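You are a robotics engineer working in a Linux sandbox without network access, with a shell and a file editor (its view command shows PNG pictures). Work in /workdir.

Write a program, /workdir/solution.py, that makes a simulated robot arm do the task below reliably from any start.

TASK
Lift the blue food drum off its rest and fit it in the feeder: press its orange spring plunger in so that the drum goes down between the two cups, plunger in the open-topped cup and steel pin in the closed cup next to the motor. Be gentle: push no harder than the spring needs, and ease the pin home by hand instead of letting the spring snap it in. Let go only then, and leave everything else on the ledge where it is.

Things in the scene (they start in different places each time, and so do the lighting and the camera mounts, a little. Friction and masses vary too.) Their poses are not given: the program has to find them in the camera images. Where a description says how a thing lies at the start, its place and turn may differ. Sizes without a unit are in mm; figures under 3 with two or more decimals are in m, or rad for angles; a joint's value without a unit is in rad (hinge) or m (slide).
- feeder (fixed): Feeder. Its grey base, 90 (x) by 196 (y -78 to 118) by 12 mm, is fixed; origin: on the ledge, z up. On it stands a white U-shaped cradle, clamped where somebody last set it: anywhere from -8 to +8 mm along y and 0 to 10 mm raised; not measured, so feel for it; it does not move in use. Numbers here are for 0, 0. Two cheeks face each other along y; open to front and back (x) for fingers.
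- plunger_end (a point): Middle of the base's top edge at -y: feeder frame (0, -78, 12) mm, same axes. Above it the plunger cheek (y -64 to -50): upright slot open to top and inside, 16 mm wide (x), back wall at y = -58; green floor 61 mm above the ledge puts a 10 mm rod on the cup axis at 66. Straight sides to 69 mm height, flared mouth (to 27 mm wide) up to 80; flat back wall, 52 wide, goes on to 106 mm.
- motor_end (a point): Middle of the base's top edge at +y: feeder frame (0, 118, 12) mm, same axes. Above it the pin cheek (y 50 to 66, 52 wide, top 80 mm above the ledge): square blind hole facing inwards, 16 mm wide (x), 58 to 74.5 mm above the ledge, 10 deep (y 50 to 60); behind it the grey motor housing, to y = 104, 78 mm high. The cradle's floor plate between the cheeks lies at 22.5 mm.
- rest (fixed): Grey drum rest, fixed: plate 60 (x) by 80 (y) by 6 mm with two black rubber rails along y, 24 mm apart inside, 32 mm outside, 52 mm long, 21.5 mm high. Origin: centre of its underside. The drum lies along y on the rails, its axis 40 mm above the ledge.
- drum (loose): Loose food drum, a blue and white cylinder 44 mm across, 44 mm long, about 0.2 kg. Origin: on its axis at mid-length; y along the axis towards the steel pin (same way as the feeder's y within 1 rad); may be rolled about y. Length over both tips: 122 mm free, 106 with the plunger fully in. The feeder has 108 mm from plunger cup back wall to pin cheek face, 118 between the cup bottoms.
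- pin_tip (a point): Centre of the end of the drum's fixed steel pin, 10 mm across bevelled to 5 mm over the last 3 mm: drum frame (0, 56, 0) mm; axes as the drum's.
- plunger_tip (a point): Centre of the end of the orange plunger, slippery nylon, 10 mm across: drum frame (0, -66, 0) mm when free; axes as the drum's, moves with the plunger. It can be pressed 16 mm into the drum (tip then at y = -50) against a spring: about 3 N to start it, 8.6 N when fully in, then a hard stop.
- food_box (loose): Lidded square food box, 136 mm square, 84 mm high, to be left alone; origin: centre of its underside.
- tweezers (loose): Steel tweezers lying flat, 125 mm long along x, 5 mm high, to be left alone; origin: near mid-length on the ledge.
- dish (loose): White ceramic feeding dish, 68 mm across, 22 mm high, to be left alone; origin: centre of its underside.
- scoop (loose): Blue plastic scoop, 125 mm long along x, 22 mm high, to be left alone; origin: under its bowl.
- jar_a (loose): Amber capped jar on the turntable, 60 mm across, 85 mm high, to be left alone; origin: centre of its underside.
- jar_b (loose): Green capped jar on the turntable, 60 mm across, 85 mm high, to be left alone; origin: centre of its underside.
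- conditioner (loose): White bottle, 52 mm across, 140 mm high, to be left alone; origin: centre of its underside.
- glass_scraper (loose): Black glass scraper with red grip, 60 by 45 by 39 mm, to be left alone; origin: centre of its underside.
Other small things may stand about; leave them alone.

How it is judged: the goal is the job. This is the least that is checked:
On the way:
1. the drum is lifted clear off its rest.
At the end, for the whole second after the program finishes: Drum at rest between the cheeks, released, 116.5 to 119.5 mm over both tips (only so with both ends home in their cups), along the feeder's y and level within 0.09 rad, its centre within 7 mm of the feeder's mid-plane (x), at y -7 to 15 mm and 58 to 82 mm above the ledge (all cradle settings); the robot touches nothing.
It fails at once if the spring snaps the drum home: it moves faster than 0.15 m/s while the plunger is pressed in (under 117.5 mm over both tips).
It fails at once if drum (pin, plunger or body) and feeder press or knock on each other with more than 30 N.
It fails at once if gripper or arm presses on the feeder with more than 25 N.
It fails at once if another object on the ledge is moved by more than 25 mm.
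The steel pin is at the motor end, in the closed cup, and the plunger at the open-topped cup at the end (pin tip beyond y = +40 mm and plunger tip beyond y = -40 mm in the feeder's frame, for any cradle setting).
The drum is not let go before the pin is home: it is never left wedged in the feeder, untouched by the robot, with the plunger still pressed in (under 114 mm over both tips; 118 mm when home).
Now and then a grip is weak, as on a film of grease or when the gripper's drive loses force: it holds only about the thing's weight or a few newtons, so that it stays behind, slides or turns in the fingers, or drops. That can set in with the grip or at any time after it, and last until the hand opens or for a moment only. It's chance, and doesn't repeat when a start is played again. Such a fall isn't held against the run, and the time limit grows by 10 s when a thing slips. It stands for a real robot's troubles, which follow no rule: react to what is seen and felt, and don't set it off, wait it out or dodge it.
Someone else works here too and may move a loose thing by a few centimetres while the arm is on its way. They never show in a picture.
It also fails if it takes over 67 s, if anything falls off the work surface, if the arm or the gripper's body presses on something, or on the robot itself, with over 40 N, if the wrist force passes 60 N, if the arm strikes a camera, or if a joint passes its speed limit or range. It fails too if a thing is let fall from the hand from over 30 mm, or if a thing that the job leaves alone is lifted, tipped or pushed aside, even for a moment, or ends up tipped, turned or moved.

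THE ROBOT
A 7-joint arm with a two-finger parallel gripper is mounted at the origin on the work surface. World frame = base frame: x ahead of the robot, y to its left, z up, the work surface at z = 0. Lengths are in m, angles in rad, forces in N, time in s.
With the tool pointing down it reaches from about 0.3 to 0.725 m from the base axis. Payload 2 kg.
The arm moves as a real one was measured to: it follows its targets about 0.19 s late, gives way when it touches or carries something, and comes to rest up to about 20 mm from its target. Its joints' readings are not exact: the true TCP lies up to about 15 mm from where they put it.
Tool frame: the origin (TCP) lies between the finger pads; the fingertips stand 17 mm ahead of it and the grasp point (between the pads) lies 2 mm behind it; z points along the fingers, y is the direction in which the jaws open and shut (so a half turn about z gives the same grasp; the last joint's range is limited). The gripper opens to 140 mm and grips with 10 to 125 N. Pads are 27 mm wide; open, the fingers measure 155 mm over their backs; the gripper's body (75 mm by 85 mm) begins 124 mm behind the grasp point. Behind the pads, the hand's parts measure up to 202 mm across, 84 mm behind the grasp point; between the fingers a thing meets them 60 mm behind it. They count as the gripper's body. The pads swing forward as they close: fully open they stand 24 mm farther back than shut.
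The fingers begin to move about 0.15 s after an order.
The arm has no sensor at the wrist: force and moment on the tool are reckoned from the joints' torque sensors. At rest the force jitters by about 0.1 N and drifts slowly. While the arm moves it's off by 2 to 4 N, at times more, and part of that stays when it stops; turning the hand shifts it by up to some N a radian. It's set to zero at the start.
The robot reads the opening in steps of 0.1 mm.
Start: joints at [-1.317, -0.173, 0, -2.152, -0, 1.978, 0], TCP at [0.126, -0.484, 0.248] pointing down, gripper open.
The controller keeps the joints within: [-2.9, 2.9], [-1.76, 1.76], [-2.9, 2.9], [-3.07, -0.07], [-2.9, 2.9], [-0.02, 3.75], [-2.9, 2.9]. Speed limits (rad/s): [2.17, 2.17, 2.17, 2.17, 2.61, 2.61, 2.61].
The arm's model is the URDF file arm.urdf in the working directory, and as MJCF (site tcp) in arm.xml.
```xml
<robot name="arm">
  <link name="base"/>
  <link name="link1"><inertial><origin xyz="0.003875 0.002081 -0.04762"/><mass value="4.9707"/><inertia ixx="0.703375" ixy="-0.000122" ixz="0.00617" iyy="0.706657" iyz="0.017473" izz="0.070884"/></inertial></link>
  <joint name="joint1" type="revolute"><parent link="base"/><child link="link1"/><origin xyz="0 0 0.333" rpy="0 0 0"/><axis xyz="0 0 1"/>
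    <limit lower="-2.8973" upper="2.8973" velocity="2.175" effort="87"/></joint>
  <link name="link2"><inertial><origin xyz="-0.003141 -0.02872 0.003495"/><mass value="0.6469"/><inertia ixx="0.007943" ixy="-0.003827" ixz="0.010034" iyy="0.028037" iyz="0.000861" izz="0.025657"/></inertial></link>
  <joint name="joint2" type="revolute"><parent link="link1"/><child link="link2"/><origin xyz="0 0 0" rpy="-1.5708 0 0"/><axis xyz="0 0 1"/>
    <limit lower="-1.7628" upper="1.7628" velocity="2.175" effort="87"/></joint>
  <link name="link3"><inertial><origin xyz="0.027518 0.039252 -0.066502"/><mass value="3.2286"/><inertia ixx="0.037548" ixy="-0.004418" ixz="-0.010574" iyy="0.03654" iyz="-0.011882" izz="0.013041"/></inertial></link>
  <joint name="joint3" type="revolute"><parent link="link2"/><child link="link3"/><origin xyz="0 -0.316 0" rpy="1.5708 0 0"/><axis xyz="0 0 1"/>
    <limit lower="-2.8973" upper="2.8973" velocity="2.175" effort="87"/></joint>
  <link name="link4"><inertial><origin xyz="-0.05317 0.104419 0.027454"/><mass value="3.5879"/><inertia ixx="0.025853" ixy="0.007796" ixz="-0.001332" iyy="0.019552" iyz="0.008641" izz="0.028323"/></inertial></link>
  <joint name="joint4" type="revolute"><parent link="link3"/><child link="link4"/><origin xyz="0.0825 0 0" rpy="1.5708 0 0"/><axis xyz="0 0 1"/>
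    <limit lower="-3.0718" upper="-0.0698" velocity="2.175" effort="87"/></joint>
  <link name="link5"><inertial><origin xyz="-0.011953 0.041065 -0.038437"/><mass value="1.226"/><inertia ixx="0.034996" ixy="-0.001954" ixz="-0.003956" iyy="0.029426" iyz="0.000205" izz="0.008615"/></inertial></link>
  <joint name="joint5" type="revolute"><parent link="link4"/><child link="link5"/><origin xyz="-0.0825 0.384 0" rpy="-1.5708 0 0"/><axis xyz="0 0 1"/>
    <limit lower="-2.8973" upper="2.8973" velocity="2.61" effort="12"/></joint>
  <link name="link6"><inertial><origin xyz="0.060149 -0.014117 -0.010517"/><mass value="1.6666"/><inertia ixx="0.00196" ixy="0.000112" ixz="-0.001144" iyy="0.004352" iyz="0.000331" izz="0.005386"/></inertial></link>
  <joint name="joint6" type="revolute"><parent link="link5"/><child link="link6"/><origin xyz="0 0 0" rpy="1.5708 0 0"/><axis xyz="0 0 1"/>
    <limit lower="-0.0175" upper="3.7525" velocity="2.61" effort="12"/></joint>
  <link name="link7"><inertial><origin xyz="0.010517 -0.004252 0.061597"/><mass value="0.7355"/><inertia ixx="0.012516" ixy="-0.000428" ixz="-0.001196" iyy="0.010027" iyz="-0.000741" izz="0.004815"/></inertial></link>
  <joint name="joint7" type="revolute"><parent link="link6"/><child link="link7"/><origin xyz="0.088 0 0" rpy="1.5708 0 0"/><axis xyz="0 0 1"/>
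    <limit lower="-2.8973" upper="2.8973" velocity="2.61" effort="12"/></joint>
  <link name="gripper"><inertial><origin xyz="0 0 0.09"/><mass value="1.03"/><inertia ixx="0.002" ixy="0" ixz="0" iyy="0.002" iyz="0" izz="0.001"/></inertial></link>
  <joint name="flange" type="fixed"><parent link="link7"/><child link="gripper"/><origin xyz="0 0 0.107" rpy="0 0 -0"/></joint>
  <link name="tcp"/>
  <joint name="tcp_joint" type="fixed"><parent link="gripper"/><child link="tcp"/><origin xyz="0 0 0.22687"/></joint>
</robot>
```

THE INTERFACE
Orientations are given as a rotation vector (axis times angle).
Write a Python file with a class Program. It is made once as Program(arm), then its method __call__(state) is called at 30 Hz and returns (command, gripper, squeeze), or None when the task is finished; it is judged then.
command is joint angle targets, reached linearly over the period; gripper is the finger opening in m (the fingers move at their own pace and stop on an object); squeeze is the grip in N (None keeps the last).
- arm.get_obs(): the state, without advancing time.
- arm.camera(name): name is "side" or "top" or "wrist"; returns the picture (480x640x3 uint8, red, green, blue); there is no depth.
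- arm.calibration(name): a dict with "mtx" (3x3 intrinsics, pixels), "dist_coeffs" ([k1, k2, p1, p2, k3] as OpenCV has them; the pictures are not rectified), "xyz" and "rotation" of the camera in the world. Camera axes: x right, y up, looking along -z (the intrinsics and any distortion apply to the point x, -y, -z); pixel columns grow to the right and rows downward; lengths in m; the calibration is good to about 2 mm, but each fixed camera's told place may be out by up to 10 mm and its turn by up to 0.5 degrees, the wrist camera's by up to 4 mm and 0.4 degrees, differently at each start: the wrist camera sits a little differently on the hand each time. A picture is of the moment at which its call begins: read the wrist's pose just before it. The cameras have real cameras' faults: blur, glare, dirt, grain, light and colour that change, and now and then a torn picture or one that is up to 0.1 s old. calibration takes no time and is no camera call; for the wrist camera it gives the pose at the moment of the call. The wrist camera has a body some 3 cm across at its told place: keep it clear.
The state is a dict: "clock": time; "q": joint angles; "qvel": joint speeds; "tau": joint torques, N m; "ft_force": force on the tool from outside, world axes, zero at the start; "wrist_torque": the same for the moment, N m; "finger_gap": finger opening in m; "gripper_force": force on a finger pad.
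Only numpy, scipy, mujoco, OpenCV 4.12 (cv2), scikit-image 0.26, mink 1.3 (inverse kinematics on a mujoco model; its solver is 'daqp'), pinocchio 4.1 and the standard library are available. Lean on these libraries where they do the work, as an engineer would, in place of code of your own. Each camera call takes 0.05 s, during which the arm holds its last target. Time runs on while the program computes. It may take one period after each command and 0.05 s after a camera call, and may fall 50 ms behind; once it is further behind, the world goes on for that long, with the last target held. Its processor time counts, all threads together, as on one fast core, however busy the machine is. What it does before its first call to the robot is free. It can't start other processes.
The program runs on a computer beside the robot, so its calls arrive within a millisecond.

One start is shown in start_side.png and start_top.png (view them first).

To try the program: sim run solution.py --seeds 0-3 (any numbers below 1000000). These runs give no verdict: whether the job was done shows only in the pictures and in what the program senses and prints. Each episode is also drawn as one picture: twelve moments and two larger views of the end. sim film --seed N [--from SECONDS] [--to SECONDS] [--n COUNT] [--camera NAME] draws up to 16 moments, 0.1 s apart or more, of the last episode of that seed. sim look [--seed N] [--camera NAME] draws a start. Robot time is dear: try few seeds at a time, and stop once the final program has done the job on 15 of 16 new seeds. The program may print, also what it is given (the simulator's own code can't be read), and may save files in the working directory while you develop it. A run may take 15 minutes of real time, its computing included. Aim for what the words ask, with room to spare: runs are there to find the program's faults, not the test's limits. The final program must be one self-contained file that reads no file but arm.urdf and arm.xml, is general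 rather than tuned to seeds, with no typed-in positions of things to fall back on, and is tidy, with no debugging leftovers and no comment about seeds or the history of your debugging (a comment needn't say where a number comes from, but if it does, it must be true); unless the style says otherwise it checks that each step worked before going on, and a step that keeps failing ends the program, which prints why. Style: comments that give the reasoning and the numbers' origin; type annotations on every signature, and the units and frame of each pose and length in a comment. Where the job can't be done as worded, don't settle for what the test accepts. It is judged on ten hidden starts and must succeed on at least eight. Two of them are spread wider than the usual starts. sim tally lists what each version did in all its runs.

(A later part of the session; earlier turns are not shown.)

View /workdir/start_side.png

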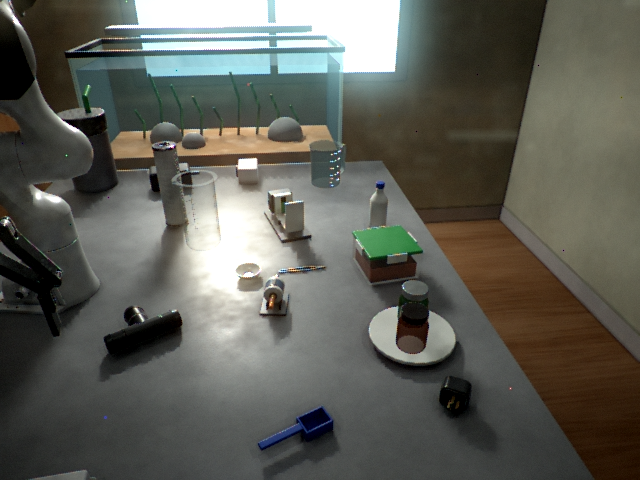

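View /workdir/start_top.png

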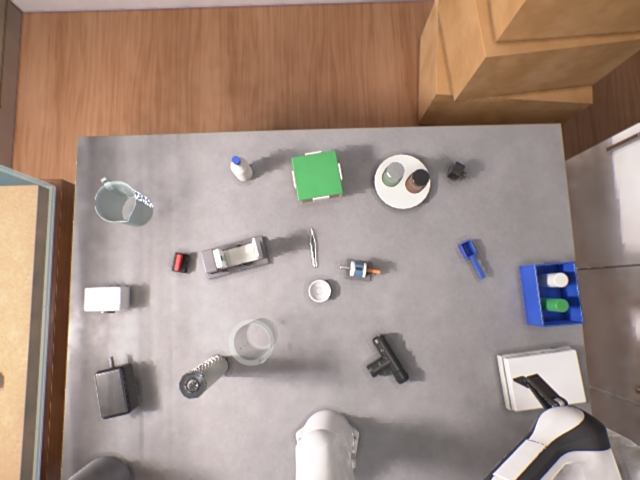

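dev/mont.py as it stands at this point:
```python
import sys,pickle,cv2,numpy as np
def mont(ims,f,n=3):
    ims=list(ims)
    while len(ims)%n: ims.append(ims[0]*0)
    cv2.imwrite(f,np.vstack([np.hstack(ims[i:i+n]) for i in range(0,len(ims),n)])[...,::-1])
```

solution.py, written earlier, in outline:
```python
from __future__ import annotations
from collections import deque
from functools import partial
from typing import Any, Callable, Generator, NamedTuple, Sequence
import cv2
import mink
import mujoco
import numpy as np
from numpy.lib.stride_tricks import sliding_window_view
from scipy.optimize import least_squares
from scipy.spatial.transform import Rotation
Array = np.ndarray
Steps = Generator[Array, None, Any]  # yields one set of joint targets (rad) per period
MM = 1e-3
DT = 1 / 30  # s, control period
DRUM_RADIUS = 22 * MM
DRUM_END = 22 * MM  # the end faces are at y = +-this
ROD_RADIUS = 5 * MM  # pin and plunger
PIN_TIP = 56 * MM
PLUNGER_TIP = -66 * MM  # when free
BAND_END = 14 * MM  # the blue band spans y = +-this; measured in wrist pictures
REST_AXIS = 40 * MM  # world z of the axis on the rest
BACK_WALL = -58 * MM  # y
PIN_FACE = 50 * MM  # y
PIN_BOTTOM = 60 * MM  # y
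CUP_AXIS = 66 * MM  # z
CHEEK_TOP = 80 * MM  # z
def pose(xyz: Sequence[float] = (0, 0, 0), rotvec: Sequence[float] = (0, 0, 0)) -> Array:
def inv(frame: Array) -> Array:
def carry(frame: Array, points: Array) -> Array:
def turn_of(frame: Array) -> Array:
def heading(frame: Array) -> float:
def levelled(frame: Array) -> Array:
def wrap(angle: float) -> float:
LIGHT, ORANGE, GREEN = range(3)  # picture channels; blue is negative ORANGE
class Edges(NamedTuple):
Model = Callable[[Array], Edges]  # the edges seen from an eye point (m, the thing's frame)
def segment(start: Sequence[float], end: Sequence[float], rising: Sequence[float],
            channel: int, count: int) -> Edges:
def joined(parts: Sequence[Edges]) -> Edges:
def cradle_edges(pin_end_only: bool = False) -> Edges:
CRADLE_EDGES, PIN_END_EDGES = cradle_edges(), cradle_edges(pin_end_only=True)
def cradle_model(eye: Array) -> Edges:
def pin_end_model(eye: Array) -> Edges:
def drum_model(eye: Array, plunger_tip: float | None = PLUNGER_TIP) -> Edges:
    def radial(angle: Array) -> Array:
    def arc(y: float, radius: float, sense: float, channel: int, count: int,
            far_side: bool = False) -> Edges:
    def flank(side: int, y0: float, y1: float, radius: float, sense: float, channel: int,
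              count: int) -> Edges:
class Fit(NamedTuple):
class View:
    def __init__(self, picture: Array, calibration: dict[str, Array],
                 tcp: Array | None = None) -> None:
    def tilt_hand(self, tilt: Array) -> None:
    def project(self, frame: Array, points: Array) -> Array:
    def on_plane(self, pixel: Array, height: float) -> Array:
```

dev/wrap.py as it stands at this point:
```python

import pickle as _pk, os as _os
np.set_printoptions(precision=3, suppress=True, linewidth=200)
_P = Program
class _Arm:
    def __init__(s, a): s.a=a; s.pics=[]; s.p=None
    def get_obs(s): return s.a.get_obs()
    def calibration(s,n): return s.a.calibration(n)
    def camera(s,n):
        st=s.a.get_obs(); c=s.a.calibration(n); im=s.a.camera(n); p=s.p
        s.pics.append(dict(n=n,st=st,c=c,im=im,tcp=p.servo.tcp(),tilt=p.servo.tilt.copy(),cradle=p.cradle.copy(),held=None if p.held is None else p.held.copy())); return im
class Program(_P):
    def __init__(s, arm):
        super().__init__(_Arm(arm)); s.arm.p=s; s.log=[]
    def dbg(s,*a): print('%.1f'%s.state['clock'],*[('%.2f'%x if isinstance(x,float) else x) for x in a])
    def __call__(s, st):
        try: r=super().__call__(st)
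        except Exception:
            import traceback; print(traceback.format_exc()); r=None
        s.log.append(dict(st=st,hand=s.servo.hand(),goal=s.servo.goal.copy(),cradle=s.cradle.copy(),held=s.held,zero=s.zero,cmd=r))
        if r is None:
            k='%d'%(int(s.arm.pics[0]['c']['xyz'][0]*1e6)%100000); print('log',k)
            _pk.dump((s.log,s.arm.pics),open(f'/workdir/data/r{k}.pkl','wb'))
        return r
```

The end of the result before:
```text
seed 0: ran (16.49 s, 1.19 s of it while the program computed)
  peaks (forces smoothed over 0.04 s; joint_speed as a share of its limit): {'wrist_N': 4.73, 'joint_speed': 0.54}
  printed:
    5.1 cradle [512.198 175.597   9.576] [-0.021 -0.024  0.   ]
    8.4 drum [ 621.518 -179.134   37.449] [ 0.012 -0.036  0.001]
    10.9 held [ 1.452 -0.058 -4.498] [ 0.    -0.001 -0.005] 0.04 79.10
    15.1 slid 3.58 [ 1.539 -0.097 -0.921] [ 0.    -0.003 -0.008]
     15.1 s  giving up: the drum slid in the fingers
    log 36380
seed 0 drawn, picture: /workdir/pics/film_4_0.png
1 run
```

```bash
cd /workdir; cat > dev/show.py <<'E'
import sys;sys.path[:0]=['.','dev']
from solution import *
from mont import *
np.set_printoptions(precision=3,suppress=True,linewidth=200)
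def draw(im,v,model,T,z=1,col=(255,0,0),o=(0,0)):
    e,p,n=v.outline(model,T)
    for a in p: cv2.circle(im,tuple(int(x) for x in np.rint((a-o+.5)*z-.5)),1 if z>2 else 0,col,-1)
def load(k): return pickle.load(open(f'data/r{k}.pkl','rb'))
def view(p):
    v=View(p['im'],p['c'],p['tcp']);v.tilt_hand(p['tilt']);return v
if __name__=='__main__':
    l,P=load(sys.argv[1]);ims=[];W=[p for p in P if p['n']=='wrist']
    if len(sys.argv)>2: W=eval('W['+sys.argv[2]+']')
    for p in W:
        v=view(p);z=cv2.resize(p['im'][170:390,260:385],None,fx=3,fy=3,interpolation=cv2.INTER_CUBIC)
        if p['held'] is not None:
            draw(z,v,drum_model,v.hand@p['held'],3,o=(260,170));draw(z,v,pin_end_model,p['cradle'],3,(0,255,0),o=(260,170))
        cv2.putText(z,'%.1f'%p['st']['clock'],(5,20),0,.7,(255,255,0),2);ims.append(z)
    mont(ims,'m.png',5)
E
python dev/show.py 36380; python - <<'E'
import sys;sys.path[:0]=['.','dev']
from show import *
l,P=load(36380)
for x in l[::6]:
    e=inv(x['goal'])@x['hand'];print('%.2f'%x['st']['clock'],x['goal'][:3,3],(x['hand']-x['goal'])[:3,3]*1e3,turn_of(e)*1e3,x['st']['ft_force'],'%.1f %.1f'%(x['st']['finger_gap']*1e3,x['st']['gripper_force']))
E
```

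View /workdir/m.png

```text
0.00 [ 0.126 -0.483  0.247] [-0.331 -0.064 -0.01 ] [-0.001 -0.001 -0.258] [0. 0. 0.] 140.0 0.0
0.91 [ 0.141 -0.479  0.247] [-13.263  -2.544  -1.068] [ -0.074  -1.232 -11.481] [-1.758 -0.488 -0.799] 130.1 0.0
1.11 [ 0.179 -0.469  0.248] [-27.402  -5.856  -4.302] [ -0.826  -5.559 -22.249] [-1.896  0.191 -2.366] 80.2 0.0
1.31 [ 0.236 -0.448  0.25 ] [-34.326 -14.72   -2.242] [ -0.463   2.682 -32.879] [-2.001  0.078 -0.833] 69.9 0.0
1.51 [ 0.306 -0.41   0.252] [-39.233 -24.98   -0.987] [  0.514   4.597 -40.58 ] [-0.32  -1.207 -0.377] 69.9 0.0
1.71 [ 0.379 -0.352  0.255] [-40.391 -35.456  -3.021] [ -1.984   0.204 -45.001] [ 0.182 -1.355 -0.83 ] 69.9 0.0
1.91 [ 0.445 -0.274  0.257] [-33.457 -44.687  -2.466] [ -1.307   1.191 -48.03 ] [ 1.088 -1.268 -1.104] 69.9 0.0
2.11 [ 0.497 -0.182  0.26 ] [-24.197 -49.502  -1.152] [ -0.61    1.456 -47.075] [ 2.2   -0.475 -1.123] 69.9 0.0
2.31 [ 0.529 -0.085  0.263] [-13.914 -49.832  -1.684] [ -0.841   1.033 -41.283] [ 3.576 -1.408  0.071] 69.9 0.0
2.51 [0.541 0.008 0.265] [ -4.105 -44.303  -1.825] [ -1.259   0.933 -33.541] [ 2.256 -1.701 -0.209] 69.9 0.0
2.71 [0.538 0.086 0.267] [  1.771 -34.246  -0.729] [ -0.573   0.609 -25.358] [ 3.016 -0.486 -1.26 ] 69.9 0.0
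2.91 [0.529 0.144 0.269] [  3.165 -22.426  -0.14 ] [  0.075   0.085 -15.675] [ 3.154 -1.388 -0.671] 69.9 0.0
3.11 [0.521 0.178 0.27 ] [ 1.409 -9.333 -0.298] [-0.48   0.266 -5.36 ] [ 2.874 -0.442 -1.283] 69.9 0.0
3.31 [0.518 0.187 0.27 ] [-1.537  4.019  0.116] [ 0.241 -0.492  5.265] [ 1.755 -0.464 -1.598] 69.9 0.0
3.51 [0.518 0.187 0.27 ] [-1.307  3.854  0.192] [ 0.349 -0.594  6.163] [ 1.174 -0.807 -0.335] 69.9 0.0
3.71 [0.518 0.187 0.27 ] [-1.218  3.826  0.655] [ 0.435 -0.664  6.641] [ 1.215 -0.676 -0.598] 69.9 0.0
4.08 [0.518 0.184 0.251] [-1.69   3.802 15.837] [-4.974  4.133 20.785] [ 2.938 -1.017  0.741] 69.9 0.0
4.28 [0.516 0.177 0.214] [-1.266  5.62  24.342] [-8.214  6.637 22.781] [ 2.105 -0.606  0.011] 69.9 0.0
4.48 [0.515 0.171 0.181] [-0.648  2.364 15.055] [-8.471  6.365 17.634] [ 1.63  -0.12  -0.197] 69.9 0.0
4.68 [0.514 0.169 0.171] [-1.22  -0.965  0.958] [-4.409  3.119  3.556] [ 2.009 -1.334 -1.27 ] 69.9 0.0
4.88 [0.514 0.169 0.171] [-0.413 -0.695 -0.933] [-0.186  0.053  0.322] [ 1.934 -1.109 -0.348] 69.9 0.0
5.08 [0.515 0.168 0.171] [-0.617 -0.389 -0.972] [-0.187 -0.033  0.68 ] [ 1.673 -1.095 -0.701] 69.9 0.0
5.38 [0.525 0.154 0.173] [-9.037 11.857 -2.562] [ 0.172 -2.406 10.932] [1.213 1.    0.229] 69.9 0.0
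5.58 [0.548 0.117 0.178] [-14.728  26.916  -3.692] [ 3.883 -9.244 20.931] [ 0.337  0.383 -0.953] 69.9 0.0
5.78 [0.576 0.062 0.185] [-15.85   34.364  -4.784] [ 0.08  -6.417 27.019] [ 2.213  0.146 -0.152] 69.9 0.0
5.98 [ 0.601 -0.006  0.193] [-11.887  38.107  -5.556] [-0.568 -3.78  27.384] [ 1.592  1.807 -0.477] 69.9 0.0
6.18 [ 0.616 -0.075  0.201] [-6.636 35.611 -4.016] [-0.789 -2.628 22.666] [ 2.123 -0.346 -1.014] 69.9 0.0
6.38 [ 0.623 -0.13   0.206] [-2.776 23.539 -1.983] [-0.446 -1.934 15.513] [ 1.042 -1.281  0.377] 69.9 0.0
6.58 [ 0.624 -0.161  0.21 ] [-1.097  7.623 -1.022] [-0.859 -1.385  4.846] [ 0.944 -0.436 -0.427] 69.9 0.0
6.78 [ 0.624 -0.165  0.21 ] [ 0.092 -4.399  0.345] [ 0.348 -0.523 -3.2  ] [-0.032 -1.388 -0.694] 69.9 0.0
6.98 [ 0.624 -0.165  0.21 ] [ 0.435 -3.206  0.383] [ 0.438 -0.619 -5.072] [ 0.172  0.7   -0.491] 69.9 0.0
7.23 [ 0.624 -0.166  0.206] [ 0.835 -2.278  4.23 ] [ 0.466 -0.646 -5.373] [ 0.989  0.874 -1.018] 69.9 0.0
7.43 [ 0.622 -0.17   0.179] [-1.405  3.231 21.33 ] [-10.381  -2.685  -2.731] [ 1.879 -1.439  0.802] 69.9 0.0
7.63 [ 0.619 -0.176  0.138] [ 1.001  5.44  24.187] [-7.568 -0.969  1.994] [0.82  0.826 0.23 ] 69.9 0.0
7.83 [ 0.616 -0.18   0.107] [-1.721  1.318 11.005] [-10.864  -2.441   4.511] [ 1.413  0.235 -0.438] 69.9 0.0
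8.03 [ 0.616 -0.181  0.1  ] [-1.47  -0.31  -1.672] [-3.298 -1.496  0.64 ] [ 1.623 -0.062 -1.083] 69.9 0.0
8.23 [ 0.616 -0.181  0.1  ] [-0.329  0.572 -1.081] [ 0.145 -0.844 -1.208] [ 0.823 -0.703  0.236] 69.9 0.0
8.58 [ 0.616 -0.181  0.1  ] [-0.395  0.533 -0.246] [ 0.576 -1.037 -1.12 ] [ 0.91  -0.335  0.282] 69.9 0.0
8.78 [ 0.617 -0.181  0.088] [-2.349 -0.144  8.269] [ 2.112 -1.95  -2.88 ] [ 1.401 -0.553  0.918] 69.9 0.0
8.98 [ 0.619 -0.18   0.067] [-3.073 -1.518 13.117] [ 5.548 -2.985 -2.757] [ 0.662 -0.611  0.931] 69.9 0.0
9.18 [ 0.62  -0.18   0.047] [-1.698 -0.21   9.95 ] [ 4.661 -2.695 -1.331] [ 1.028 -0.946  0.818] 69.9 0.0
9.38 [ 0.621 -0.179  0.035] [-0.153  0.972  2.869] [ 1.488 -1.09  -1.436] [ 1.362  0.177 -1.824] 69.9 0.0
9.58 [ 0.622 -0.179  0.034] [ 0.27   0.316 -1.082] [-0.405 -0.579 -0.605] [ 0.88  -0.674 -0.11 ] 69.9 0.0
9.78 [ 0.622 -0.179  0.034] [ 0.327  0.322 -0.986] [-0.265 -0.524 -0.69 ] [ 1.143 -1.817 -0.149] 69.9 0.0
10.21 [ 0.622 -0.179  0.034] [ 0.31   0.313 -0.983] [-0.271 -0.548 -0.625] [ 1.276 -1.143 -0.085] 69.9 0.0
10.41 [ 0.622 -0.179  0.034] [ 0.084  0.142 -0.382] [-0.555 -0.361 -0.42 ] [ 0.535  0.38  -0.722] 40.9 79.1
10.61 [ 0.622 -0.179  0.034] [ 0.156  0.049 -0.059] [-0.153 -0.245 -0.303] [ 0.959  0.68  -1.197] 40.9 79.1
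10.81 [ 0.622 -0.179  0.034] [ 0.166  0.033 -0.053] [-0.119 -0.24  -0.299] [ 0.968  0.677 -1.038] 40.9 79.1
11.14 [ 0.622 -0.179  0.041] [ 0.208  0.03  -6.554] [-0.013 -0.2   -0.358] [ 0.93   0.594 -1.291] 40.9 79.1
11.34 [ 0.622 -0.179  0.072] [  2.627  -0.805 -26.275] [7.267 1.586 0.139] [ 0.114  0.99  -4.767] 40.9 79.1
11.54 [ 0.622 -0.179  0.114] [  2.74   -2.042 -28.098] [4.844 3.962 3.34 ] [ 2.163 -0.396 -3.723] 40.9 79.1
11.74 [ 0.622 -0.179  0.147] [  1.916  -1.894 -12.958] [8.148 7.411 3.3  ] [ 0.949 -1.402 -1.539] 40.9 79.1
11.94 [ 0.622 -0.179  0.158] [-1.414 -1.064  0.166] [0.314 5.388 0.323] [ 1.302  0.202 -1.285] 43.3 14.9
12.14 [ 0.622 -0.158  0.157] [ -1.227 -17.354   0.564] [ -3.918   1.949 -13.724] [ 1.248 -2.72  -2.806] 40.4 84.8
12.34 [ 0.621 -0.108  0.157] [  1.604 -34.163   1.57 ] [ -9.012   0.95  -23.609] [ 1.079 -2.235 -1.564] 40.4 84.8
12.54 [ 0.613 -0.04   0.156] [  7.39  -39.359   1.963] [ -5.749   2.456 -30.857] [ 1.881 -1.957 -1.649] 40.4 84.8
12.74 [0.595 0.034 0.155] [ 12.968 -38.795   3.263] [ -2.388   1.514 -32.735] [ 2.84  -0.055 -1.874] 40.4 84.8
12.94 [0.569 0.101 0.154] [ 15.751 -35.343   2.555] [ -1.622   1.138 -26.225] [ 2.371 -1.545 -2.434] 40.4 84.8
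13.14 [0.542 0.152 0.154] [ 12.883 -22.852  -0.049] [ -3.277   0.727 -18.344] [ 2.504 -1.324 -2.744] 40.4 84.8
13.34 [0.522 0.182 0.153] [ 5.771 -8.803  0.016] [-2.654 -0.992 -7.832] [ 1.204  0.281 -2.124] 40.4 84.8
13.54 [0.517 0.19  0.153] [-2.371  1.358  0.947] [-1.275 -2.661  4.722] [ 1.555  0.039 -2.606] 40.4 84.8
13.74 [0.517 0.19  0.153] [-2.834  2.14   0.884] [-1.489 -2.371  6.269] [ 3.11  -2.16  -2.466] 40.4 84.8
13.94 [0.517 0.19  0.146] [-2.226  2.468  6.665] [-0.88  -2.979  6.085] [ 0.603 -1.187 -1.872] 40.4 84.8
14.14 [0.517 0.19  0.131] [-1.294  2.606 10.158] [-0.414 -2.848  4.182] [ 2.312 -0.049 -1.638] 40.4 84.8
14.34 [0.517 0.19  0.114] [-1.936  0.473  7.989] [-1.787  0.352  1.952] [ 2.175 -1.509 -2.305] 40.4 84.8
14.54 [0.517 0.19  0.102] [-0.085  0.311  5.874] [ 0.175 -1.283  1.328] [ 0.967 -1.318 -2.641] 40.4 84.8
14.74 [0.517 0.19  0.098] [0.09  0.413 0.456] [ 0.685 -1.367 -0.159] [ 2.118 -1.15  -2.25 ] 40.4 84.8
14.94 [0.517 0.19  0.098] [-0.326  0.27  -1.108] [-0.384 -0.499 -0.288] [ 2.563 -1.652 -1.977] 40.4 84.8
15.14 [0.517 0.19  0.098] [-0.316  0.242 -1.086] [-0.34  -0.465 -0.363] [ 1.821 -1.293 -1.372] 40.4 84.8
```

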